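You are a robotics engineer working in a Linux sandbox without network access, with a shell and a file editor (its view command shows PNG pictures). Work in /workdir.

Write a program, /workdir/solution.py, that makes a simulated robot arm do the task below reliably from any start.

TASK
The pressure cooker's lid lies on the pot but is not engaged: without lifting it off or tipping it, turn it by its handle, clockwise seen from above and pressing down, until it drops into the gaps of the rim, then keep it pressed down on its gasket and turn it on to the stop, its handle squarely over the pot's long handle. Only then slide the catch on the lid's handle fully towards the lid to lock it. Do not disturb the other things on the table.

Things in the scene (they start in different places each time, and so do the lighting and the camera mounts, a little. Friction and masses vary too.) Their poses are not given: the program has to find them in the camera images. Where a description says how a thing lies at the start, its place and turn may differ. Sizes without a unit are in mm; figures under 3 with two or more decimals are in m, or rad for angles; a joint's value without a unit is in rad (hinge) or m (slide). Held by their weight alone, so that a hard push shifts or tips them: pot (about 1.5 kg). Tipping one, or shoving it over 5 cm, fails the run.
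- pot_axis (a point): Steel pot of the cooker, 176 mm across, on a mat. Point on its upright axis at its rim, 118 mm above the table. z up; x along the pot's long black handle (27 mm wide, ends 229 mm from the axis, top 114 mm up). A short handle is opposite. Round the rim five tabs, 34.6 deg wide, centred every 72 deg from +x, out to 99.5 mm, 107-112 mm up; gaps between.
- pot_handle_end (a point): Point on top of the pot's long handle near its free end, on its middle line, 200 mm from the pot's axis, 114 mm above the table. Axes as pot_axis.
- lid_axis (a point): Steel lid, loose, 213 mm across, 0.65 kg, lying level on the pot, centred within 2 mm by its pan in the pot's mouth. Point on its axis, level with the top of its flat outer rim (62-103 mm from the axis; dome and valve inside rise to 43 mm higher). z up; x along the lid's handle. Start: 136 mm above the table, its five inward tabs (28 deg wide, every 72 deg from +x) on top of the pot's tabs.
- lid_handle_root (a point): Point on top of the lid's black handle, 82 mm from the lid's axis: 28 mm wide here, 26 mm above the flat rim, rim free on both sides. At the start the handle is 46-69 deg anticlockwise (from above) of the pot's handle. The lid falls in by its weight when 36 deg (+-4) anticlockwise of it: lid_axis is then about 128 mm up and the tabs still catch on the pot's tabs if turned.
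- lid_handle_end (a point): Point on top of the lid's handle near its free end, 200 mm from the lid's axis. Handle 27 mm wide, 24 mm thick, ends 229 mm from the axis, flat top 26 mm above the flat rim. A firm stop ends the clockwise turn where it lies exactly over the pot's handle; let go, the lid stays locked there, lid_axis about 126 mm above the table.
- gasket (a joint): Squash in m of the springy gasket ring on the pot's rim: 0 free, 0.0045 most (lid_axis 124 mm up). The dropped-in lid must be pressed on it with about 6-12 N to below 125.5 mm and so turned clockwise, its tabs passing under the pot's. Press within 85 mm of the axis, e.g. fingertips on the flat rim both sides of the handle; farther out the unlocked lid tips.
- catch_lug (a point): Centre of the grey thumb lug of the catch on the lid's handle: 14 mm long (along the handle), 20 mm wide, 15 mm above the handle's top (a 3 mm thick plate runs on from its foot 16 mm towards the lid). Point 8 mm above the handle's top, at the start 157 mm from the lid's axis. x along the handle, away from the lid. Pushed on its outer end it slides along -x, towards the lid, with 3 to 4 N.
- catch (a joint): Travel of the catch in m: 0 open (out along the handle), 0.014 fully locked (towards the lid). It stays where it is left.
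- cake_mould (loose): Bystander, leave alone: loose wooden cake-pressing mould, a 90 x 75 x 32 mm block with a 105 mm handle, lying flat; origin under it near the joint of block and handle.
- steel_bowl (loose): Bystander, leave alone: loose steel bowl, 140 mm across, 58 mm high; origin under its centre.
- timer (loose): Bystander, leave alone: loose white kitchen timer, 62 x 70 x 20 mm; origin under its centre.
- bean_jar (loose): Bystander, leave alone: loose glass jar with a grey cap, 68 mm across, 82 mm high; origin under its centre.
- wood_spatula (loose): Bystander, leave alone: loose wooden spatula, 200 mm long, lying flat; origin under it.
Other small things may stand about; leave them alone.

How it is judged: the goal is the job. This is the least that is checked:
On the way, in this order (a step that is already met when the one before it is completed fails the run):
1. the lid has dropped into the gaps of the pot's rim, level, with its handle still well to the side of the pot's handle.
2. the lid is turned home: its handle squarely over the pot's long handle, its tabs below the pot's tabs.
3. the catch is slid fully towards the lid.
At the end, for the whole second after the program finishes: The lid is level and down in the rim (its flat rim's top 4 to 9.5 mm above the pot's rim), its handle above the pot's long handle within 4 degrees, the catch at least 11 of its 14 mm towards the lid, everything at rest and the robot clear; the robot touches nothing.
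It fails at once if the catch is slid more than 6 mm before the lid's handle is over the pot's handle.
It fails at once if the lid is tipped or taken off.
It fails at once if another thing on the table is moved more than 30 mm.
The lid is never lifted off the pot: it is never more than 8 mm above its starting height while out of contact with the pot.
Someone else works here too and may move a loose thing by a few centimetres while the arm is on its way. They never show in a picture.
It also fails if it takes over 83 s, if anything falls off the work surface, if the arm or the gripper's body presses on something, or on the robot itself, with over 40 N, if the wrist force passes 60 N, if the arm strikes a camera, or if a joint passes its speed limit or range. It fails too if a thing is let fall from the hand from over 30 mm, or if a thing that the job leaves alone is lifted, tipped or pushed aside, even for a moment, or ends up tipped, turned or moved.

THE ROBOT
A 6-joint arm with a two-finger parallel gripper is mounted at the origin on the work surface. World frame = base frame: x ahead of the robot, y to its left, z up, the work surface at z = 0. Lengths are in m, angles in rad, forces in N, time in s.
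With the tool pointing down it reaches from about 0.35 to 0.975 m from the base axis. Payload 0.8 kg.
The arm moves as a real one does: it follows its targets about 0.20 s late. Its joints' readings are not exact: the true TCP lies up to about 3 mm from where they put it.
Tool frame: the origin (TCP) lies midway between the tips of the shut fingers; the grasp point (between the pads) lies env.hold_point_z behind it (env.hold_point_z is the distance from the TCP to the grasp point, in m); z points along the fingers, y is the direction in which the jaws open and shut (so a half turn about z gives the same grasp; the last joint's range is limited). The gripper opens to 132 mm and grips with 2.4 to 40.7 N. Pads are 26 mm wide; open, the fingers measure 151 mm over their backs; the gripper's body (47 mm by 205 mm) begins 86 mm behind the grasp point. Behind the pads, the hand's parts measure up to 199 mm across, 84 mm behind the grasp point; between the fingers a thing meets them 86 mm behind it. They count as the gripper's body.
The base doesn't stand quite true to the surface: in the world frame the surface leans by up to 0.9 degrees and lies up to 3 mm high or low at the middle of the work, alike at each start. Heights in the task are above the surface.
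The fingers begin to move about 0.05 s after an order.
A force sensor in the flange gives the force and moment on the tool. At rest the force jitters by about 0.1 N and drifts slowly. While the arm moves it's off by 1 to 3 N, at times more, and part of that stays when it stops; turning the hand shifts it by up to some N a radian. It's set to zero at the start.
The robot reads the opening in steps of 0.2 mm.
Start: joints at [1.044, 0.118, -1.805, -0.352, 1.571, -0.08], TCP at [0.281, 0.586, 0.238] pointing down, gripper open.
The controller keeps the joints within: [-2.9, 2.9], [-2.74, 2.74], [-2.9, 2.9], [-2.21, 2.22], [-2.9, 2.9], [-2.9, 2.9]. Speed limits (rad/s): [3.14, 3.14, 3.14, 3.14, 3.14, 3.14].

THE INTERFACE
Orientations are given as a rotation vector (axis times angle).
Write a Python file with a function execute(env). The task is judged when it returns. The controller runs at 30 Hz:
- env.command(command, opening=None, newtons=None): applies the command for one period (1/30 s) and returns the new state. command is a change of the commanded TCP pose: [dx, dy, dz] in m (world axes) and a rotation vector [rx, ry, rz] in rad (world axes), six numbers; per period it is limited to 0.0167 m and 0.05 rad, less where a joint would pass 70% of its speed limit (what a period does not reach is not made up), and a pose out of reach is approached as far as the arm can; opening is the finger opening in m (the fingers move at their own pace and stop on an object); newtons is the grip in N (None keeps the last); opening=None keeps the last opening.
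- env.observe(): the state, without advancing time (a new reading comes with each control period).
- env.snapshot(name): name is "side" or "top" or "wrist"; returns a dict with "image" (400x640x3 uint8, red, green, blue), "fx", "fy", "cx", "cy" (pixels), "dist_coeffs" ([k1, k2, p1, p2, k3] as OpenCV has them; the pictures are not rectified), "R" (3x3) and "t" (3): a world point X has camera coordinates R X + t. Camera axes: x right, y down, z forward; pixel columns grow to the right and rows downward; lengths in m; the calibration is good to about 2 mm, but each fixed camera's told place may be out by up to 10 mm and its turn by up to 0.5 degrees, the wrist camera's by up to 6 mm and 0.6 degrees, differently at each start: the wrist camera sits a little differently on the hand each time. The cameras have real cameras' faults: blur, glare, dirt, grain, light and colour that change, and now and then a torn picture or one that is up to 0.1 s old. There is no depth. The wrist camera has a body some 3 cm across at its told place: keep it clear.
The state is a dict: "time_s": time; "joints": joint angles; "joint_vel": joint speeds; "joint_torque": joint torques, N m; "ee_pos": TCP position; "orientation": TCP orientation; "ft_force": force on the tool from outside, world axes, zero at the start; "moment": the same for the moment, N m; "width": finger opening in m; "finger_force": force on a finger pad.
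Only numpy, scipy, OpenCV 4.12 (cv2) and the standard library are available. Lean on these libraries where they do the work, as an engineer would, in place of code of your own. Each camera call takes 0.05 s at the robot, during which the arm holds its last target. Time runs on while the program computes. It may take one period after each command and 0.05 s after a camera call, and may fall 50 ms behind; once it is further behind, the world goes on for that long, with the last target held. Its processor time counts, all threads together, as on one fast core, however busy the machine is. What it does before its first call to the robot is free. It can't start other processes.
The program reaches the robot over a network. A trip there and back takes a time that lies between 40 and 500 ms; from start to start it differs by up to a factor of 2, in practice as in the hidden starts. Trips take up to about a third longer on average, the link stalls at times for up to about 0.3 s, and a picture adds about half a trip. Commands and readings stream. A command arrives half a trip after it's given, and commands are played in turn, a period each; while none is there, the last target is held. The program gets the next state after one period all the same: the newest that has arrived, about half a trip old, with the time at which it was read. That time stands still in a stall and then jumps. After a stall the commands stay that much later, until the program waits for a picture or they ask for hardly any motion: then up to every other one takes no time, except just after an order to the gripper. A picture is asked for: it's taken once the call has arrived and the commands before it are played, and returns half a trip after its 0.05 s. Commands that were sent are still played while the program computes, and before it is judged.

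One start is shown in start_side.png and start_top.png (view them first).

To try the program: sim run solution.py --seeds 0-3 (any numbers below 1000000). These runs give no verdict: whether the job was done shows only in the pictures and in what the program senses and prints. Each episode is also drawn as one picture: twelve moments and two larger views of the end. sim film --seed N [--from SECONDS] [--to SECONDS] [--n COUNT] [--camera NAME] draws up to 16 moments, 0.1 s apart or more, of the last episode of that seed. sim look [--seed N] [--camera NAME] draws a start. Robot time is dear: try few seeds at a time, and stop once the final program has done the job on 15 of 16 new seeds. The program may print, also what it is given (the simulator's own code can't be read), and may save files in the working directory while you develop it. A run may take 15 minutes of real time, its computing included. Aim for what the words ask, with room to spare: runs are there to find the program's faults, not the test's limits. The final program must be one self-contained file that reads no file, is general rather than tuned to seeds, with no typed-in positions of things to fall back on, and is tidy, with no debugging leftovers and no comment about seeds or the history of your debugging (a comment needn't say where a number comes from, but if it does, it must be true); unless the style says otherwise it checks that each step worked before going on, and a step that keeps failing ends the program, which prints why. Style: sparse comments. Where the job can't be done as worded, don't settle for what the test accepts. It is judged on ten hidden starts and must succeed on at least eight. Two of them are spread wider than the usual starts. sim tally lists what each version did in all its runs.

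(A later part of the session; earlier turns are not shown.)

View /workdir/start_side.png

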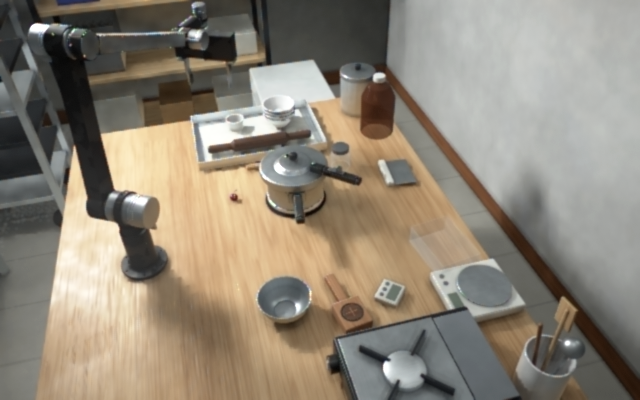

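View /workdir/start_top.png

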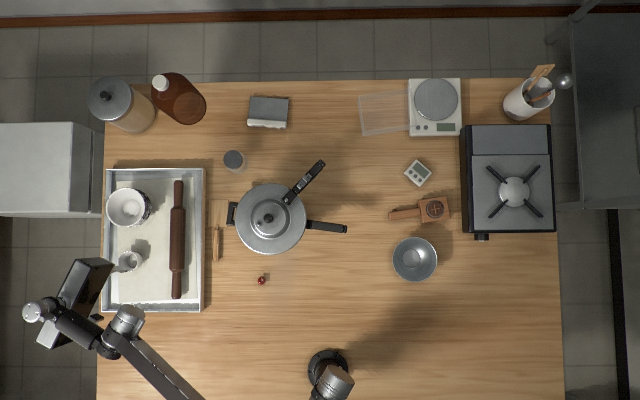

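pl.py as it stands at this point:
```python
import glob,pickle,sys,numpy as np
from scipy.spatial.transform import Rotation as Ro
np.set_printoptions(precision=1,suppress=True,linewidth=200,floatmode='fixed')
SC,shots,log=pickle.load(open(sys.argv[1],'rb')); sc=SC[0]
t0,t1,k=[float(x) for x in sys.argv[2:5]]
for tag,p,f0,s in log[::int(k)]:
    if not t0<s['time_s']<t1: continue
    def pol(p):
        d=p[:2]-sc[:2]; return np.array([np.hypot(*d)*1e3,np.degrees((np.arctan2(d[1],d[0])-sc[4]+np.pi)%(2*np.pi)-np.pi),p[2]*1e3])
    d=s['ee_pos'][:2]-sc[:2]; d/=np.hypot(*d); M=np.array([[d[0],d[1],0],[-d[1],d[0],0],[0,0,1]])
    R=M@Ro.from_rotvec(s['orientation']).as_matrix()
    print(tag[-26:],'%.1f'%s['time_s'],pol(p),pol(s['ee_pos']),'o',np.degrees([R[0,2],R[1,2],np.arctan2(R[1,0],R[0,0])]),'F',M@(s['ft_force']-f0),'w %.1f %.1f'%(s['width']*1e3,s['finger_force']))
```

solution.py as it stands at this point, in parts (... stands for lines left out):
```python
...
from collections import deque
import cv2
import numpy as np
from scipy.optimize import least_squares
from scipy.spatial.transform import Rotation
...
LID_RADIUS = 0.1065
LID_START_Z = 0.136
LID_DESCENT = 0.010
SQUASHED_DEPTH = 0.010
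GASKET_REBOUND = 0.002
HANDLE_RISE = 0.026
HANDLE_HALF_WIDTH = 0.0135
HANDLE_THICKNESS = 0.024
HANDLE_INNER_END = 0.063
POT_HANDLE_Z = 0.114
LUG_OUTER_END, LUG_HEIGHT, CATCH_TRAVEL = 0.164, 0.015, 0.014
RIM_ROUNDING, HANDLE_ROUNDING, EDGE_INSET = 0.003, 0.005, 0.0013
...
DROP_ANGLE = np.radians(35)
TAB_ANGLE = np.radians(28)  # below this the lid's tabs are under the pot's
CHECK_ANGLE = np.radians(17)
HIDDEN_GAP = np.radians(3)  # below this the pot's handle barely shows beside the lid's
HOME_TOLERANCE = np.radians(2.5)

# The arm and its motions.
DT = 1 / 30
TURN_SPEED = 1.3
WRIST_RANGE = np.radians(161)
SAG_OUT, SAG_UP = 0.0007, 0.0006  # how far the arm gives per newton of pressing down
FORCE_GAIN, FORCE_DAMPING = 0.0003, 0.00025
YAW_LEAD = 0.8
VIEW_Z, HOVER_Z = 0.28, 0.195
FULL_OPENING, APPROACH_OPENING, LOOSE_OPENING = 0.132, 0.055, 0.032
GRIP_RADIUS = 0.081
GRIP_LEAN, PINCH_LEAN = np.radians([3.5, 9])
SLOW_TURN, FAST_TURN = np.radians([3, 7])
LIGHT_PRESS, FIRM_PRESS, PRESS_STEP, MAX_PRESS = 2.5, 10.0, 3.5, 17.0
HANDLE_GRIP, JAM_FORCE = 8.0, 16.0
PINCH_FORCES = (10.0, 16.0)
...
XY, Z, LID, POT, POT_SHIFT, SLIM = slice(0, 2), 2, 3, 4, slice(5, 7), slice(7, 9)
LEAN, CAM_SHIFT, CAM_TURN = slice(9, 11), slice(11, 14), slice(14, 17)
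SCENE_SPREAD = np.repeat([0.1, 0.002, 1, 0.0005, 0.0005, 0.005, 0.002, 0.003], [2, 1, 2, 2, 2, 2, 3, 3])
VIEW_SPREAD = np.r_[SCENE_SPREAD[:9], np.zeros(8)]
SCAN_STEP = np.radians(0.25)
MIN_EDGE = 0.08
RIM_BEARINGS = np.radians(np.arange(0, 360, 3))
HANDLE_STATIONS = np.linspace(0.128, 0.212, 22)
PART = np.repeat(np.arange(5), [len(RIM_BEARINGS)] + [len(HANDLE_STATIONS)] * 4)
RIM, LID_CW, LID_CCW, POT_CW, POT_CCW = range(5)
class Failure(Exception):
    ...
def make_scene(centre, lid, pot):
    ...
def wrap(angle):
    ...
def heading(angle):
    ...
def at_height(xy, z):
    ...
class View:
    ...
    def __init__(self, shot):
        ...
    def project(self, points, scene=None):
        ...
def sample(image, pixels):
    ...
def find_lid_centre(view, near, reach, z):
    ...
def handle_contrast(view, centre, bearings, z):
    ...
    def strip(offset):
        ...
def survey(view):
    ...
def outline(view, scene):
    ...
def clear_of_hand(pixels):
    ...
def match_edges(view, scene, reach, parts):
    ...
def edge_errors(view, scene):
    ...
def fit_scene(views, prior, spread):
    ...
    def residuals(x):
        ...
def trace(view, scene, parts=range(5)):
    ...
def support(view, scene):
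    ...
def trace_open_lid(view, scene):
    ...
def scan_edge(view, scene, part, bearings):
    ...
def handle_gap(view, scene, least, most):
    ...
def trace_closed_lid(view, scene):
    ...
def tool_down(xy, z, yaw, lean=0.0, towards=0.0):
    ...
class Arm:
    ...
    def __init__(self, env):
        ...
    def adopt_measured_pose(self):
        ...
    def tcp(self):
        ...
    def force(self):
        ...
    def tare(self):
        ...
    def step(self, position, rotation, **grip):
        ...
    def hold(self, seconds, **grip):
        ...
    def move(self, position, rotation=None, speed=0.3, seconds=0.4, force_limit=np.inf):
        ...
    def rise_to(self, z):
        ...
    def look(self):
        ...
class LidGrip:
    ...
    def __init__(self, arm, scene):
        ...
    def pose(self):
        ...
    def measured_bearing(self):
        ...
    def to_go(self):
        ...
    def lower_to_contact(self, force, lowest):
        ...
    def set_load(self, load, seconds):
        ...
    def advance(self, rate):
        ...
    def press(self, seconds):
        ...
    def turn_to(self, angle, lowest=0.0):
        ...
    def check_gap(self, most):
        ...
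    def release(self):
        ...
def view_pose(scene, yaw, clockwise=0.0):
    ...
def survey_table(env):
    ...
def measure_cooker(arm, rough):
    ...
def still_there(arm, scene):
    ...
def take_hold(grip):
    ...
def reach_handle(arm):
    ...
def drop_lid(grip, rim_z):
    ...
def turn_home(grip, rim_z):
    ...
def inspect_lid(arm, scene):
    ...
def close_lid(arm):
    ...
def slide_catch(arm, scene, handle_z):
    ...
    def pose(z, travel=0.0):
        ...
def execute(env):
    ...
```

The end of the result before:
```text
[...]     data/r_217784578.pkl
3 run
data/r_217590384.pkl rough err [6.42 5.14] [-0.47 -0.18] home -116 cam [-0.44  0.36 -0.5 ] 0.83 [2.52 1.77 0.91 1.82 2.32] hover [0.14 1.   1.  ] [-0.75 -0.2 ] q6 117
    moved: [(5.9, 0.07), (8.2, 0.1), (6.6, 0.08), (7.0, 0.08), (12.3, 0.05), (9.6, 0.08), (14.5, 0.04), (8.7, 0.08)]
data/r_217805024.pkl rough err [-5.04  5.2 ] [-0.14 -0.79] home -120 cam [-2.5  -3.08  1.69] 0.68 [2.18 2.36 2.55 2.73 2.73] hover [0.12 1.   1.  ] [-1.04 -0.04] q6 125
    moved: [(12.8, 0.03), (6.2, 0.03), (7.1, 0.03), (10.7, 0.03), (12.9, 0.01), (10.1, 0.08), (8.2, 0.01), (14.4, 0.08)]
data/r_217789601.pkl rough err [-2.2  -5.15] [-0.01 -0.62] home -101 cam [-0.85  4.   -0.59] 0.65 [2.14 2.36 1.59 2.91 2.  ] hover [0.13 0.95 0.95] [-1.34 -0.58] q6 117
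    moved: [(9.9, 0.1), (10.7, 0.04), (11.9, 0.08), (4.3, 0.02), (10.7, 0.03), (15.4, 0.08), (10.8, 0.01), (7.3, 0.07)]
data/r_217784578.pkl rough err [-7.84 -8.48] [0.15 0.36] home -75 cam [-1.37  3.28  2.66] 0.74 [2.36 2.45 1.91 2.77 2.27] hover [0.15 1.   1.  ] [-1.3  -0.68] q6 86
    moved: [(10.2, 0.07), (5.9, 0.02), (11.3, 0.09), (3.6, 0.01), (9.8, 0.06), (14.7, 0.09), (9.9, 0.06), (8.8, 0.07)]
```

```bash
cd /workdir; python3 - <<'E'
import pickle,cv2,numpy as np
SC,shots,log=pickle.load(open('data/r_217590384.pkl','rb')); S=[s for n,_,s in shots if n=='wrist'][4:10]
cv2.imwrite('m.png',np.hstack([(np.clip(s['image'][:330,170:470,::-1]/np.percentile(s['image'],99),0,1)**.7*255).astype('u1') for s in S]))
E
python3 pl.py data/r_217590384.pkl 26 46 14
```

View /workdir/m.png

```text
turn_home/turn_to/advance 26.2 [ 83.0  11.9 119.7] [ 81.3  17.7 123.7] o [ 3.1  0.9 -1.2] F [-1.7  1.4 10.1] w 28.7 12.0
check_gap/look/hold 26.7 [ 83.0  11.2 119.6] [ 81.3  16.3 123.7] o [ 3.0  1.0 -1.2] F [-1.8  1.6  9.2] w 28.7 11.8
turn_home/turn_to/advance 27.3 [ 83.2  10.1 119.5] [ 81.3  16.1 123.7] o [ 3.0  1.0 -1.2] F [-1.5  1.9  9.0] w 28.7 11.8
turn_home/turn_to/advance 27.8 [ 83.6   6.9 119.5] [ 81.8  13.5 123.6] o [ 2.9  0.9 -1.8] F [-2.1 -0.0 10.2] w 28.7 11.7
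turn_home/turn_to/advance 28.3 [ 84.0   3.8 119.5] [ 81.9  10.5 123.6] o [ 2.8  0.8 -2.0] F [-2.2  1.6  9.1] w 28.7 11.0
turn_home/turn_to/advance 28.7 [ 84.3   0.8 119.3] [ 81.9   7.4 123.6] o [ 2.7  0.8 -2.0] F [-2.1  1.1  9.2] w 28.7 10.7
turn_home/turn_to/advance 29.2 [ 84.6  -1.6 119.1] [ 81.8   4.7 123.6] o [ 2.7  0.8 -1.8] F [-1.8  1.2  8.9] w 28.7 10.5
turn_home/turn_to/advance 29.7 [ 84.8  -3.5 118.9] [ 81.8   2.8 123.6] o [ 2.6  0.9 -1.7] F [-3.0  2.8  7.9] w 28.7 10.3
turn_home/turn_to/advance 30.1 [ 85.0  -5.0 118.7] [ 82.8   1.5 123.6] o [ 2.7  0.9 -1.3] F [-2.6  2.1  8.3] w 28.7 10.9
lose_lid/turn_home/advance 30.6 [ 85.1  -6.4 118.4] [ 83.3   0.5 123.6] o [ 2.7  1.0 -0.5] F [-2.1  3.1  8.1] w 28.4 11.1
lose_lid/turn_home/advance 31.1 [ 85.3  -7.7 118.1] [ 83.9  -0.3 123.6] o [2.7 1.0 0.4] F [-2.1  4.0  8.3] w 28.4 11.4
lose_lid/turn_home/advance 31.5 [ 85.4  -9.0 117.9] [ 84.6  -1.1 123.6] o [2.6 1.0 1.1] F [-2.4  3.0  7.7] w 28.2 11.4
check_gap/look/hold 32.0 [ 85.5  -9.7 117.7] [ 85.2  -1.9 123.6] o [2.6 1.0 1.8] F [-1.8  2.8  8.4] w 28.2 11.5
turn_home/turn_to/advance 32.7 [ 85.6 -10.2 117.7] [ 85.3  -2.0 123.6] o [2.6 1.0 1.9] F [-1.9  3.0  8.7] w 28.2 11.5
turn_home/turn_to/advance 33.1 [ 85.7 -11.8 117.6] [ 86.0  -2.7 123.6] o [2.5 1.0 2.6] F [-2.2  3.2  8.3] w 28.0 11.3
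lose_lid/turn_home/advance 33.6 [ 85.9 -13.1 117.3] [ 86.8  -3.6 123.6] o [2.6 1.1 3.4] F [-2.7  3.4  9.2] w 28.0 11.8
lose_lid/turn_home/advance 34.1 [ 86.0 -14.4 117.1] [ 87.3  -4.5 123.6] o [2.7 1.1 4.2] F [-2.7  2.9  8.6] w 28.0 12.3
lose_lid/turn_home/advance 34.5 [ 86.1 -15.7 117.0] [ 87.8  -5.4 123.6] o [2.7 1.2 5.1] F [-1.9  3.9  8.9] w 28.0 12.9
check_gap/look/hold 35.0 [ 86.2 -16.9 116.9] [ 88.2  -6.3 123.6] o [2.8 1.3 6.1] F [-1.5  4.0  9.0] w 28.0 13.6
check_gap/look/hold 35.7 [ 86.2 -16.9 116.9] [ 88.2  -6.8 123.5] o [2.8 1.3 6.7] F [-1.2  4.5  9.3] w 28.0 13.7
turn_home/turn_to/advance 36.1 [ 86.4 -18.3 116.7] [ 88.4  -7.2 123.5] o [2.9 1.3 7.1] F [-0.8  3.9  9.1] w 28.0 13.9
lose_lid/turn_home/advance 36.6 [ 86.5 -19.6 116.7] [ 88.8  -8.2 123.5] o [3.0 1.4 8.3] F [-1.1  3.9  9.9] w 28.0 14.8
lose_lid/turn_home/advance 37.1 [ 86.6 -20.9 116.7] [ 89.2  -9.2 123.5] o [3.1 1.5 9.4] F [-1.1  4.3 10.1] w 28.0 15.7
lose_lid/turn_home/advance 37.5 [ 86.7 -22.2 116.7] [ 89.6 -10.2 123.5] o [ 3.3  1.6 10.6] F [-0.2  3.8 10.0] w 28.0 16.4
check_gap/look/hold 38.0 [ 86.8 -23.1 116.7] [ 89.9 -11.1 123.5] o [ 3.4  1.7 11.6] F [-0.9  4.2 10.0] w 28.0 17.0
release/set_load/move 38.7 [ 86.5 -22.7 117.0] [ 90.0 -11.3 123.5] o [ 3.4  1.8 11.9] F [-1.0  4.6  9.3] w 28.0 17.2
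release/set_load/move 39.1 [ 82.6 -15.5 123.2] [ 90.1 -11.5 123.5] o [ 3.5  1.6 12.1] F [-1.3  4.5  8.3] w 28.0 15.7
close_lid/release 39.6 [ 81.0 -11.7 127.2] [ 89.4 -10.5 123.6] o [ 4.6  0.7 12.0] F [ 3.1 -3.1  9.2] w 28.2 14.5
close_lid/release 40.1 [ 81.0 -13.3 130.6] [ 89.0 -10.9 123.9] o [ 4.7  0.3 12.4] F [ 2.7 -3.6 11.3] w 31.8 5.9
close_lid/release 40.5 [ 81.0 -15.0 133.9] [ 89.6 -12.4 125.1] o [ 4.8  0.2 14.1] F [ 0.9 -2.0  7.2] w 36.6 3.7
close_lid/release/hold 41.0 [ 81.0 -16.3 136.5] [ 91.1 -14.6 126.8] o [ 4.7 -0.2 16.8] F [-0.3  1.7 -0.3] w 41.3 1.3
release/rise_to/move 41.5 [ 81.0 -16.3 147.5] [ 78.3 -20.1 135.4] o [ 3.2 -0.1 23.6] F [ 0.6 -1.6 -0.7] w 54.7 0.0
close_lid/release/hold 41.9 [ 81.0 -16.3 195.0] [ 78.8 -17.2 172.5] o [ 3.3  0.4 20.6] F [ 0.7 -1.6 -0.1] w 55.0 0.0
close_lid/inspect_lid/move 42.4 [ 57.7 -65.0 273.0] [ 71.9 -24.0 215.3] o [ 2.6  0.5 28.7] F [ 0.5 -1.7 -0.8] w 116.4 0.0
inspect_lid/look/hold 42.9 [ 58.3 -70.3 280.0] [ 58.0 -67.3 277.6] o [-0.1  0.6 78.4] F [ 1.0  0.3 -0.9] w 131.9 0.0
inspect_lid/look/hold 43.5 [ 58.3 -70.3 280.0] [ 58.3 -70.3 280.2] o [-0.0 -0.0 81.1] F [ 1.3  0.3 -0.7] w 131.9 0.0
inspect_lid/look/hold 44.2 [ 58.3 -70.3 280.0] [ 58.3 -70.5 280.3] o [-0.0  0.0 81.3] F [ 1.4 -0.0 -1.1] w 131.9 0.0
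inspect_lid/look/hold 44.8 [ 58.3 -70.3 280.0] [ 58.3 -70.4 280.3] o [-0.0  0.0 81.3] F [ 1.2 -0.0 -1.2] w 131.9 0.0
rise_to/move 45.5 [ 58.3 -70.3 280.0] [ 58.3 -70.4 280.3] o [-0.0  0.0 81.3] F [ 1.3 -0.1 -1.1] w 131.9 0.0
hold 46.0 [ 58.3 -70.3 280.0] [ 58.3 -70.4 280.3] o [-0.0  0.0 81.3] F [ 1.3  0.1 -1.1] w 131.9 0.0
```

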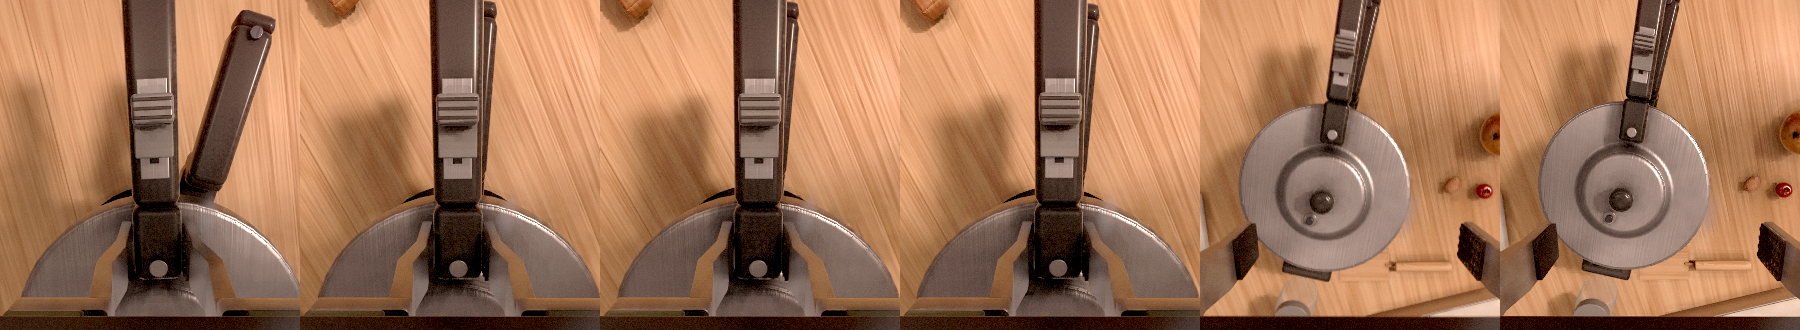

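```bash
cd /workdir; sed -i 's/WRIST_RANGE = np.radians(161)/WRIST_RANGE = np.radians(163)/' solution.py; cat solution.py; awk 'length>115' solution.py
```

```text
"""Close a pressure cooker: turn its lid into the rim, press it home, slide the catch."""
from collections import deque

import cv2
import numpy as np
from scipy.optimize import least_squares
from scipy.spatial.transform import Rotation

# The cooker; radii are from the lid's axis.
LID_RADIUS = 0.1065
LID_START_Z = 0.136
LID_DESCENT = 0.010
SQUASHED_DEPTH = 0.010
GASKET_REBOUND = 0.002
HANDLE_RISE = 0.026
HANDLE_HALF_WIDTH = 0.0135
HANDLE_THICKNESS = 0.024
HANDLE_INNER_END = 0.063
POT_HANDLE_Z = 0.114
LUG_OUTER_END, LUG_HEIGHT, CATCH_TRAVEL = 0.164, 0.015, 0.014
RIM_ROUNDING, HANDLE_ROUNDING, EDGE_INSET = 0.003, 0.005, 0.0013

# Angles between the two handles.
DROP_ANGLE = np.radians(35)
TAB_ANGLE = np.radians(28)  # below this the lid's tabs are under the pot's
CHECK_ANGLE = np.radians(17)
HIDDEN_GAP = np.radians(3)  # below this the pot's handle barely shows beside the lid's
HOME_TOLERANCE = np.radians(2.5)

# The arm and its motions.
DT = 1 / 30
TURN_SPEED = 1.3
WRIST_RANGE = np.radians(163)
SAG_OUT, SAG_UP = 0.0007, 0.0006  # how far the arm gives per newton of pressing down
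FORCE_GAIN, FORCE_DAMPING = 0.0003, 0.00025
YAW_LEAD = 0.8
VIEW_Z, HOVER_Z = 0.28, 0.195
FULL_OPENING, APPROACH_OPENING, LOOSE_OPENING = 0.132, 0.055, 0.032
GRIP_RADIUS = 0.081
GRIP_LEAN, PINCH_LEAN = np.radians([3.5, 9])
SLOW_TURN, FAST_TURN = np.radians([3, 7])
LIGHT_PRESS, FIRM_PRESS, PRESS_STEP, MAX_PRESS = 2.5, 10.0, 3.5, 17.0
HANDLE_GRIP, JAM_FORCE = 8.0, 16.0
PINCH_FORCES = (10.0, 16.0)

# The scene vector: lid centre and height, both handles' bearings, the pot's axis relative to
# the lid's, how much slimmer the handles look than they are, the surface's lean, and the wrist
# camera's mounting error in its own axes.
XY, Z, LID, POT, POT_SHIFT, SLIM = slice(0, 2), 2, 3, 4, slice(5, 7), slice(7, 9)
LEAN, CAM_SHIFT, CAM_TURN = slice(9, 11), slice(11, 14), slice(14, 17)
SCENE_SPREAD = np.repeat([0.1, 0.002, 1, 0.0005, 0.0005, 0.005, 0.002, 0.003], [2, 1, 2, 2, 2, 2, 3, 3])
VIEW_SPREAD = np.r_[SCENE_SPREAD[:9], np.zeros(8)]
SCAN_STEP = np.radians(0.25)
MIN_EDGE = 0.08

RIM_BEARINGS = np.radians(np.arange(0, 360, 3))
HANDLE_STATIONS = np.linspace(0.128, 0.212, 22)
PART = np.repeat(np.arange(5), [len(RIM_BEARINGS)] + [len(HANDLE_STATIONS)] * 4)
RIM, LID_CW, LID_CCW, POT_CW, POT_CCW = range(5)


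class Failure(Exception):
    pass


def make_scene(centre, lid, pot):
    scene = np.zeros(len(SCENE_SPREAD))
    scene[XY], scene[Z], scene[LID], scene[POT] = centre, LID_START_Z, lid, pot
    return scene


def wrap(angle):
    return (angle + np.pi) % (2 * np.pi) - np.pi


def heading(angle):
    return np.stack([np.cos(angle), np.sin(angle)], -1)


def at_height(xy, z):
    return np.concatenate([xy, np.broadcast_to(z, xy.shape[:-1])[..., None]], -1)


# ---------------------------------------------------------------- vision

class View:
    """One picture with its camera model."""

    def __init__(self, shot):
        self.R, self.t = np.asarray(shot["R"]), np.asarray(shot["t"])
        self.K = np.array([[shot["fx"], 0, shot["cx"]], [0, shot["fy"], shot["cy"]], [0, 0, 1]])
        self.distortion = np.asarray(shot["dist_coeffs"], float)
        self.eye = -self.R.T @ self.t
        log = np.log(cv2.GaussianBlur(shot["image"].astype(np.float32), (0, 0), 0.8) + 8)
        # Steel and black plastic are both less warm in colour than the wood below them.
        self.warmth = log[..., 0] - log[..., 2]
        self.brightness = self.warmth + 0.5 * log[..., 0]
        self.edges = None

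    def project(self, points, scene=None):
        turn, shift = (np.zeros(3), np.zeros(3)) if scene is None else (scene[CAM_TURN], scene[CAM_SHIFT])
        local = points.reshape(-1, 3) @ self.R.T + self.t
        pixels = cv2.projectPoints(local, turn, shift, self.K, self.distortion)[0]
        return pixels.reshape(points.shape[:-1] + (2,))


def sample(image, pixels):
    return cv2.remap(image, pixels.astype(np.float32), None, cv2.INTER_LINEAR, borderMode=cv2.BORDER_REPLICATE)


def find_lid_centre(view, near, reach, z):
    """The centre and score of the best lid-sized circle that is warmer outside than inside."""
    step = 0.003
    span = np.arange(-reach - 0.12, reach + 0.12, step)
    grid = near + np.stack(np.meshgrid(span, span), -1)
    coarse = view.project(at_height(grid[::4, ::4], z)).astype(np.float32)
    index = np.stack(np.meshgrid(*[np.arange(len(span)) / 4] * 2), -1)
    flat = sample(view.warmth, sample(coarse, index))
    gx, gy = cv2.Sobel(flat, -1, 1, 0) / 8, cv2.Sobel(flat, -1, 0, 1) / 8
    strength = np.hypot(gx, gy) + 0.03
    kx, ky = np.meshgrid(*[np.arange(-40, 41) * step] * 2)
    radius = np.hypot(kx, ky) + 1e-9
    ring = np.exp(-0.5 * ((radius - LID_RADIUS) / step) ** 2)
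    ring /= ring.sum() * radius
    score = cv2.filter2D(gx / strength, -1, ring * kx) + cv2.filter2D(gy / strength, -1, ring * ky)
    score, grid = score[40:-40, 40:-40], grid[40:-40, 40:-40]
    best = np.unravel_index(score.argmax(), score.shape)
    return grid[best], score[best]


def handle_contrast(view, centre, bearings, z):
    """For each bearing, how much darker a handle-shaped bar is than the strips on both its sides."""
    def strip(offset):
        along, across = heading(bearings)[:, None], heading(bearings + np.pi / 2)[:, None]
        xy = centre + HANDLE_STATIONS[::2, None] * along + offset * across
        return sample(view.brightness, view.project(at_height(xy, z))).mean(1)

    return np.minimum(strip(-0.022), strip(0.022)) - (strip(-0.009) + strip(0) + strip(0.009)) / 3


def survey(view):
    """A rough scene from one overhead picture, or None."""
    centre, score = find_lid_centre(view, np.array([0.55, 0.0]), 0.45, LID_START_Z)
    bearings = np.radians(np.arange(360))
    lid = handle_contrast(view, centre, bearings, LID_START_Z + HANDLE_RISE)
    pot = handle_contrast(view, centre, bearings, POT_HANDLE_Z)
    gaps = np.arange(40, 80)
    pairs = np.stack([pot + np.roll(lid, -gap) for gap in gaps])
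    gap, bearing = np.unravel_index(pairs.argmax(), pairs.shape)
    if score < 0.35 or pairs.max() < 0.3:
        return None
    home = wrap(bearings[bearing])
    return make_scene(centre, home + np.radians(gaps[gap]), home)


def outline(view, scene):
    """World points on the silhouettes of the lid and both handles, and their outward normals."""
    normals = [heading(RIM_BEARINGS)]
    points = [at_height(scene[XY] + LID_RADIUS * normals[0], scene[Z] - RIM_ROUNDING)]
    axes, tops = (scene[XY], scene[XY] + scene[POT_SHIFT]), (scene[Z] + HANDLE_RISE, POT_HANDLE_Z)
    for axis, bearing, top, slim in zip(axes, scene[[LID, POT]], tops, scene[SLIM]):
        for side in (-1, 1):
            normal = side * heading(bearing + np.pi / 2)
            slant = ((view.eye[:2] - axis) @ normal - HANDLE_HALF_WIDTH) / (view.eye[2] - top)
            z = top - (HANDLE_THICKNESS - HANDLE_ROUNDING if slant > 0 else HANDLE_ROUNDING)
            out = HANDLE_HALF_WIDTH - EDGE_INSET - slim + HANDLE_ROUNDING * (np.hypot(1, slant) - 1)
            xy = axis + HANDLE_STATIONS[:, None] * heading(bearing) + out * normal
            points.append(at_height(xy, z))
            normals.append(np.tile(normal, (len(xy), 1)))
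    points = np.vstack(points)
    points[:, 2] += (points[:, :2] - scene[XY]) @ scene[LEAN]
    return points, at_height(np.vstack(normals), 0.0)


def clear_of_hand(pixels):
    """Which pixels of a wrist picture are not covered by the open gripper."""
    aside, v = np.abs(pixels[:, 0] - 320), pixels[:, 1]
    return (v > 6) & (v < 315) & (aside < 312) & ~((aside > 80) & (v > 218))


def match_edges(view, scene, reach, parts):
    """Look up to reach pixels across the predicted outline for the real one."""
    points, normals = outline(view, scene)
    pixels = view.project(points, scene)
    along = view.project(points + 0.001 * np.cross([0, 0, 1], normals), scene) - pixels
    along /= np.linalg.norm(along, axis=1, keepdims=True)
    across = along[:, ::-1] * [-1, 1]
    offsets = np.arange(-reach - 0.5, reach + 0.6, 0.25)
    lines = pixels[:, None] + offsets[:, None] * across[:, None]
    profile = sum(np.where(PART[:, None] == RIM, sample(view.warmth, lines + k * along[:, None]),
                           sample(view.brightness, lines + k * along[:, None])) for k in (-1.5, 0, 1.5)) / 3
    slope = profile[:, 4:] - profile[:, :-4]
    best = slope.argmax(1)
    usable = clear_of_hand(pixels) & np.isin(PART, parts)
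    usable[PART == RIM] &= np.abs(wrap(RIM_BEARINGS - scene[LID])) > 0.25
    keep = usable & (slope.max(1) > 0.025) & (best > 0) & (best < slope.shape[1] - 1)
    view.edges = keep, (pixels + offsets[2:-2][best, None] * across)[keep], across[keep]


def edge_errors(view, scene):
    keep, found, across = view.edges
    return np.sum((view.project(outline(view, scene)[0][keep], scene) - found) * across, axis=1)


def fit_scene(views, prior, spread):
    """The scene that best explains the views' edges; entries without spread stay as they are."""
    basis = np.diag(spread)[:, spread > 0]

    def residuals(x):
        errors = np.concatenate([edge_errors(view, prior + basis @ x) for view in views])
        return np.r_[errors / (1 + errors ** 2) ** 0.25, x]

    return prior + basis @ least_squares(residuals, np.zeros(basis.shape[1]), ftol=1e-3, max_nfev=12).x


def trace(view, scene, parts=range(5)):
    """Fit the outline to one wrist picture, starting from a scene that is a few mm out."""
    for reach in (7, 3, 2):
        match_edges(view, scene, reach, parts)
        scene = fit_scene([view], scene, VIEW_SPREAD)
    return scene


def support(view, scene):
    """The share of each part's outline that was found within a pixel of the scene's."""
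    good = PART[view.edges[0]][np.abs(edge_errors(view, scene)) < 1]
    return np.bincount(good, minlength=5) / np.bincount(PART)


def trace_open_lid(view, scene):
    """Find the unturned lid anew in a wrist picture; it may have been moved since."""
    scene = scene.copy()
    scene[XY] = find_lid_centre(view, scene[XY], 0.08, scene[Z])[0]
    for handle, z in ((LID, scene[Z] + HANDLE_RISE), (POT, POT_HANDLE_Z - HANDLE_THICKNESS / 2)):
        bearings = scene[handle] + np.radians(np.arange(-20, 21))
        scene[handle] = bearings[handle_contrast(view, scene[XY], bearings, z).argmax()]
    return trace(view, scene)


def scan_edge(view, scene, part, bearings):
    """The bearing at which one side of a handle shows the strongest edge, and that strength."""
    steps = np.array([-0.0025, -0.001, 0.001, 0.0025])[:, None, None]
    strengths = []
    for bearing in bearings:
        trial = scene.copy()
        trial[[LID, POT]] = bearing
        points, normals = (a[PART == part] for a in outline(view, trial))
        values = sample(view.brightness, view.project(points + steps * normals, scene))
        strengths.append(np.median((values[2:] - values[:2]).mean(0)))
    return bearings[np.argmax(strengths)], max(strengths)


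def handle_gap(view, scene, least, most):
    """From straight over the lid's handle: how far clockwise of it the pot's lies, or None if unclear."""
    lid, _ = scan_edge(view, scene, LID_CCW, scene[LID] + np.arange(-0.09, 0.09, SCAN_STEP))
    pot, strength = scan_edge(view, scene, POT_CW, lid - np.arange(max(least, HIDDEN_GAP), most, SCAN_STEP))
    _, own_edge = scan_edge(view, scene, LID_CW, lid + np.arange(-2, 3) * SCAN_STEP)
    if least < HIDDEN_GAP and own_edge > max(strength, MIN_EDGE):
        return 0.0
    return lid - pot if strength > MIN_EDGE else None


def trace_closed_lid(view, scene):
    """From clockwise of the stacked handles, where each shows one edge: the scene, or None if unclear."""
    scene = scene.copy()
    scene[XY] = find_lid_centre(view, scene[XY], 0.04, scene[Z])[0]
    scene = trace(view, scene, parts=[RIM])
    scene[LID], lid_edge = scan_edge(view, scene, LID_CCW, scene[LID] + np.arange(-0.17, 0.17, SCAN_STEP))
    scene[POT], pot_edge = scan_edge(view, scene, POT_CW, scene[LID] - np.arange(-0.03, 0.17, SCAN_STEP))
    return scene if support(view, scene)[RIM] > 0.3 and min(lid_edge, pot_edge) > MIN_EDGE else None


# ---------------------------------------------------------------- arm

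def tool_down(xy, z, yaw, lean=0.0, towards=0.0):
    """A pose with the fingers down, pointing by lean towards a bearing, and within the last joint's range."""
    base = np.arctan2(xy[1], xy[0])
    yaw = np.clip(yaw, base - WRIST_RANGE, base + WRIST_RANGE)
    tilt = Rotation.from_rotvec(lean * np.r_[heading(towards - np.pi / 2), 0])
    return np.r_[xy, z], tilt * Rotation.from_euler("xz", [np.pi, yaw])


class Arm:
    """Keeps track of the commanded pose, since the robot only takes changes of it."""

    def __init__(self, env):
        self.env = env
        self.state = env.observe()
        self.forces = deque([self.state["ft_force"]], maxlen=5)
        self.zero = np.zeros(3)
        self.adopt_measured_pose()

    def adopt_measured_pose(self):
        self.position, self.rotation = self.tcp, Rotation.from_rotvec(self.state["orientation"])

    @property
    def tcp(self):
        return np.array(self.state["ee_pos"])

    @property
    def force(self):
        return np.mean(self.forces, axis=0) - self.zero

    def tare(self):
        self.zero = np.mean(self.forces, axis=0)

    def step(self, position, rotation, **grip):
        change = np.r_[position - self.position, (rotation * self.rotation.inv()).as_rotvec()]
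        self.state = self.env.command(change, **grip)
        self.position, self.rotation = position, rotation
        self.forces.append(self.state["ft_force"])

    def hold(self, seconds, **grip):
        for _ in range(max(1, round(seconds / DT))):
            self.step(self.position, self.rotation, **grip)

    def move(self, position, rotation=None, speed=0.3, seconds=0.4, force_limit=np.inf):
        """Move smoothly in a straight line; False if it was cut short by an upward force."""
        start, start_rotation = self.position, self.rotation
        turn = np.zeros(3) if rotation is None else (rotation * start_rotation.inv()).as_rotvec()
        seconds = max(seconds, 1.5 * np.linalg.norm(position - start) / speed,
                      1.5 * np.linalg.norm(turn) / TURN_SPEED)
        for u in np.linspace(0, 1, int(seconds / DT) + 2)[1:]:
            u = u * u * (3 - 2 * u)
            self.step(start + u * (position - start), Rotation.from_rotvec(u * turn) * start_rotation)
            if self.force[2] > force_limit:
                return False
        return True

    def rise_to(self, z):
        self.move(np.r_[self.position[:2], max(z, self.position[2])], speed=0.15)

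    def look(self):
        self.hold(0.5)
        view = View(self.env.snapshot("wrist"))
        self.hold(DT)
        return view


class LidGrip:
    """The fingertips on the lid's rim either side of its handle, commanded about the lid's axis."""

    def __init__(self, arm, scene):
        self.arm, self.scene = arm, scene.copy()
        self.bearing = self.yaw = scene[LID]
        self.z, self.load, self.excess = HOVER_Z, 0.0, 0.0

    def pose(self):
        xy = self.scene[XY] + GRIP_RADIUS * heading(self.bearing)
        xy = xy - SAG_OUT * self.load * xy / np.linalg.norm(xy)
        z = self.z - SAG_UP * self.load + FORCE_DAMPING * self.excess
        # Leaning the hand puts the load on the fingertips' inner corners, where it cannot tip the lid.
        return tool_down(xy, z, self.yaw, GRIP_LEAN, self.yaw)

    def measured_bearing(self):
        x, y = self.arm.tcp[:2] - self.scene[XY]
        return self.bearing + wrap(np.arctan2(y, x) - self.bearing)

    def to_go(self):
        return self.measured_bearing() - self.scene[POT]

    def lower_to_contact(self, force, lowest):
        """Go down until the rim pushes back with force and return its height."""
        while self.arm.force[2] < force or self.arm.state["finger_force"] < 0.3:
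            if self.z < lowest:
                raise Failure("the fingertips did not meet the lid's rim")
            self.z -= 0.004 * DT
            self.arm.step(*self.pose())
        return self.arm.tcp[2]

    def set_load(self, load, seconds):
        self.load, self.excess = load, 0.0
        self.arm.move(*self.pose(), seconds=seconds)

    def advance(self, rate):
        """One period of turning clockwise at rate while trimming the downward force."""
        bearing, force = self.measured_bearing(), self.arm.force
        if bearing - self.bearing > np.radians(18) or np.linalg.norm(force[:2]) > JAM_FORCE:
            raise Failure("the lid is jammed")
        self.bearing -= rate * DT
        self.yaw += (bearing - rate * YAW_LEAD - self.yaw) * DT / 0.3
        self.excess += (force[2] - self.load - self.excess) * DT / 0.4
        self.z += np.clip(FORCE_GAIN * self.excess, -0.002, 0.002) * DT
        self.arm.step(*self.pose())

    def press(self, seconds):
        for _ in range(round(seconds / DT)):
            self.advance(0)

    def turn_to(self, angle, lowest=0.0):
        """Turn until angle is left to go, or until the hand sinks below lowest."""
        while self.to_go() > angle and self.arm.tcp[2] > lowest:
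            self.advance(np.clip(SLOW_TURN + 0.5 * (self.to_go() - angle), SLOW_TURN, FAST_TURN))

    def check_gap(self, most):
        """See how far the lid really has to go, as the pot can turn on its mat along with it."""
        for _ in range(3):
            view = self.arm.look()
            self.scene[LID] = self.measured_bearing()
            gap = handle_gap(view, self.scene, self.to_go() - np.radians(4), most + np.radians(4))
            if gap is not None:
                print(f"The handles are {np.degrees(gap):.1f} deg apart.")
                self.scene[POT] = self.scene[LID] - gap
                return gap
        raise Failure("the pot's handle could not be made out")

    def release(self):
        """Let go while shifting clockwise, so that the trailing fingertip cannot drag the lid back."""
        arm = self.arm
        self.bearing = self.yaw = self.measured_bearing()
        self.z = arm.tcp[2] + 0.003
        self.set_load(0, 0.9)
        steps, widening = round(1.4 / DT), 0.014
        for opening in arm.state["width"] + np.linspace(0, widening, steps):
            self.z += 0.010 / steps
            self.bearing -= widening / 2 / GRIP_RADIUS / steps
            arm.step(*self.pose(), opening=opening, newtons=5)
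        arm.hold(0.2)
        arm.hold(0.2, opening=APPROACH_OPENING)
        arm.rise_to(HOVER_Z)
        arm.hold(DT, opening=FULL_OPENING, newtons=10)


# ---------------------------------------------------------------- task

def view_pose(scene, yaw, clockwise=0.0):
    xy = scene[XY] + 0.03 * heading(scene[LID]) + clockwise * heading(scene[LID] - np.pi / 2)
    return tool_down(xy, VIEW_Z, yaw)


def survey_table(env):
    for _ in range(5):
        scene = survey(View(env.snapshot("top")))
        if scene is not None:
            return scene
    raise Failure("the cooker was not found in the top camera's pictures")


def measure_cooker(arm, rough):
    """Fit the scene to wrist views at three turns of the hand, which separates out the camera's own error.

    Returns that scene (None if the views disagree) and a rough one from the last view.
    """
    views = []
    for yaw in rough[LID] + np.radians([110, 55, 0]):
        arm.move(*view_pose(rough, yaw))
        views.append(arm.look())
        arm.adopt_measured_pose()
        seen = trace_open_lid(views[-1], rough)
    latest = make_scene(seen[XY], seen[LID], seen[POT])
    scene = fit_scene(views, latest, SCENE_SPREAD)
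    found = np.array([support(view, scene) for view in views])
    agree = found[:, RIM].min() > 0.45 and np.linalg.norm(scene[CAM_SHIFT][:2]) < 0.010
    handles = min(found[:, [LID_CW, LID_CCW]].sum(), found[:, [POT_CW, POT_CCW]].sum()) > 1.2
    if agree and handles:
        return scene, latest
    return None, latest if support(views[-1], seen)[RIM] > 0.35 else rough


def still_there(arm, scene):
    view = arm.look()
    seen = trace(view, scene)
    found = support(view, seen)
    in_sight = found[RIM] > 0.05 and found[LID_CW] + found[LID_CCW] > 0.6
    return in_sight and np.linalg.norm(seen[XY] - scene[XY]) < 0.005


def take_hold(grip):
    """Lower the fingers either side of the handle onto the rim; its height, or None if the lid has moved."""
    arm, scene = grip.arm, grip.scene
    arm.move(*grip.pose())
    if still_there(arm, scene):
        arm.hold(0.4, opening=APPROACH_OPENING, newtons=5)
        arm.tare()
        grip.z = scene[Z] + 0.009
        if arm.move(*grip.pose(), speed=0.05, force_limit=6):
            arm.hold(0.4)
            arm.hold(0.7, opening=LOOSE_OPENING)
            arm.tare()
            rim_z = grip.z = grip.lower_to_contact(LIGHT_PRESS, scene[Z] - 0.014)
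            arm.move(*grip.pose())
            return rim_z
    arm.rise_to(VIEW_Z)
    arm.hold(DT, opening=FULL_OPENING)
    return None


def reach_handle(arm):
    rough = survey_table(arm.env)
    arm.rise_to(VIEW_Z)
    for _ in range(4):
        scene, rough = measure_cooker(arm, rough)
        if scene is not None:
            grip = LidGrip(arm, scene)
            rim_z = take_hold(grip)
            if rim_z is not None:
                return grip, rim_z
        print("The pictures of the lid disagree; measuring again.")
    raise Failure("could not get the fingers onto the lid's rim")


def drop_lid(grip, rim_z):
    """Turn the lid, lightly pressed, into the gaps and follow it down."""
    arm = grip.arm
    start_gap = grip.to_go()
    for _ in range(3):
        grip.z = rim_z + SAG_UP * LIGHT_PRESS
        grip.set_load(LIGHT_PRESS, 0.4)
        grip.turn_to(DROP_ANGLE + np.radians(1.5), lowest=rim_z - 0.003)
        grip.bearing = grip.yaw = grip.scene[POT] + DROP_ANGLE
        grip.z = min(arm.tcp[2], rim_z - 0.001)
        grip.set_load(0, 0.6)
        depth = rim_z - grip.lower_to_contact(5, rim_z - 0.022)
        print(f"At {np.degrees(grip.to_go()):.1f} deg the lid is {depth * 1000:.1f} mm lower.")
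        if depth > 0.005:
            grip.z = arm.tcp[2] - 0.001
            return
        grip.check_gap(start_gap)
    raise Failure("the lid did not drop into the gaps")


def turn_home(grip, rim_z):
    """Hold the handle, squash the gasket and turn until the pot's handle is hidden under the lid's."""
    arm = grip.arm
    arm.hold(0.5, opening=0.02, newtons=HANDLE_GRIP)
    press, gap = FIRM_PRESS, grip.to_go() + np.radians(4)
    for _ in range(6):
        if press != grip.load:
            grip.set_load(press, 1.2)
            grip.press(1.0)
            depth = rim_z - arm.tcp[2]
            print(f"Pressing with {arm.force[2]:.1f} N; the lid is {depth * 1000:.1f} mm lower.")
        if abs(arm.state["width"] - 2 * HANDLE_HALF_WIDTH) > 0.006:
            raise Failure("the lid's handle is not between the fingers")
        if gap > TAB_ANGLE and depth < SQUASHED_DEPTH and press < MAX_PRESS:
            press += PRESS_STEP
            continue
        if gap > TAB_ANGLE:
            grip.turn_to(CHECK_ANGLE)
        else:
            grip.turn_to(np.radians(2.5))
            # The stop is hard to feel, as the pot yields on its mat: run a little past it instead.
            for _ in range(round(np.radians(4.5) / SLOW_TURN / DT)):
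                grip.advance(SLOW_TURN)
        gap = grip.check_gap(gap)
        if gap < HIDDEN_GAP:
            return
        # The pot came along: either the tabs caught, or the gasket drags more than the mat.
        if gap > TAB_ANGLE:
            press = min(press + PRESS_STEP, MAX_PRESS)
        elif gap > CHECK_ANGLE + np.radians(5):
            press = 0.7 * FIRM_PRESS
    raise Failure("the lid could not be turned home")


def inspect_lid(arm, scene):
    """Measure the released lid's centre and both handles' bearings."""
    arm.move(*view_pose(scene, scene[LID], clockwise=0.05))
    for _ in range(4):
        seen = trace_closed_lid(arm.look(), scene)
        if seen is not None:
            return seen
    raise Failure("the lid could not be made out after turning it")


def close_lid(arm):
    """Get the lid turned home; the scene then, and the height of the lid's handle."""
    grip, rim_z = reach_handle(arm)
    print(f"Lid at {np.round(grip.scene[XY], 3)}, {np.degrees(grip.to_go()):.1f} deg from home.")
    for first_try in (True, False):
        try:
            if first_try:
                drop_lid(grip, rim_z)
                grip.scene[Z] -= LID_DESCENT
            turn_home(grip, rim_z)
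            handle_z = arm.tcp[2] + GASKET_REBOUND + HANDLE_RISE
        finally:
            grip.release()
        scene = inspect_lid(arm, grip.scene)
        print(f"Released; the handles are {np.degrees(scene[LID] - scene[POT]):.1f} deg apart.")
        if scene[LID] - scene[POT] < HOME_TOLERANCE:
            return scene, handle_z
        grip = LidGrip(arm, scene)
        if first_try and take_hold(grip) is None:
            break
    raise Failure("the lid's handle is not over the pot's handle")


def slide_catch(arm, scene, handle_z):
    """Pinch the lug towards the handle's inner end, so that the push cannot shove the pot.

    The hand leans so that one fingertip is below the handle's top and the other above it.
    """
    span = (LUG_OUTER_END - HANDLE_INNER_END) * np.cos(PINCH_LEAN) + 1.5 * LUG_HEIGHT * np.sin(PINCH_LEAN)
    locked, wide = span - CATCH_TRAVEL, span + 0.016

    def pose(z, travel=0.0):
        xy = scene[XY] + (HANDLE_INNER_END + (span - travel) / 2) * heading(scene[LID])
        return tool_down(xy, z, scene[LID] + np.pi / 2, PINCH_LEAN, scene[LID])

    arm.hold(DT, opening=wide)
    arm.move(*pose(HOVER_Z))
    arm.hold(0.5)
    arm.tare()
    if not arm.move(*pose(handle_z), speed=0.04, force_limit=5):
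        raise Failure("the fingers met something on the way down to the catch")
    arm.hold(0.5)
    for opening in np.linspace(wide, locked - 0.008, round(2.5 / DT)):
        travel = np.clip(span - opening, 0, CATCH_TRAVEL)
        arm.step(*pose(handle_z, travel), opening=opening, newtons=PINCH_FORCES[0])
    for newtons in PINCH_FORCES:
        arm.hold(1.0, newtons=newtons)
        short = arm.state["width"] - locked
        if short < 0.002:
            break
    print(f"Catch slid {(CATCH_TRAVEL - short) * 1000:.1f} mm.")
    for opening in np.linspace(arm.state["width"], wide - 0.004, round(0.8 / DT)):
        arm.hold(DT, opening=opening)
    arm.hold(0.2)
    if abs(short) > 0.002:
        raise Failure("the catch did not stop at the end of its travel")


def execute(env):
    arm = Arm(env)
    try:
        scene, handle_z = close_lid(arm)
        slide_catch(arm, scene, handle_z)
        print("The lid is closed and locked.")
    except Failure as failure:
        print(f"Stopped: {failure}.")
    arm.rise_to(VIEW_Z)
    arm.hold(0.5)
```

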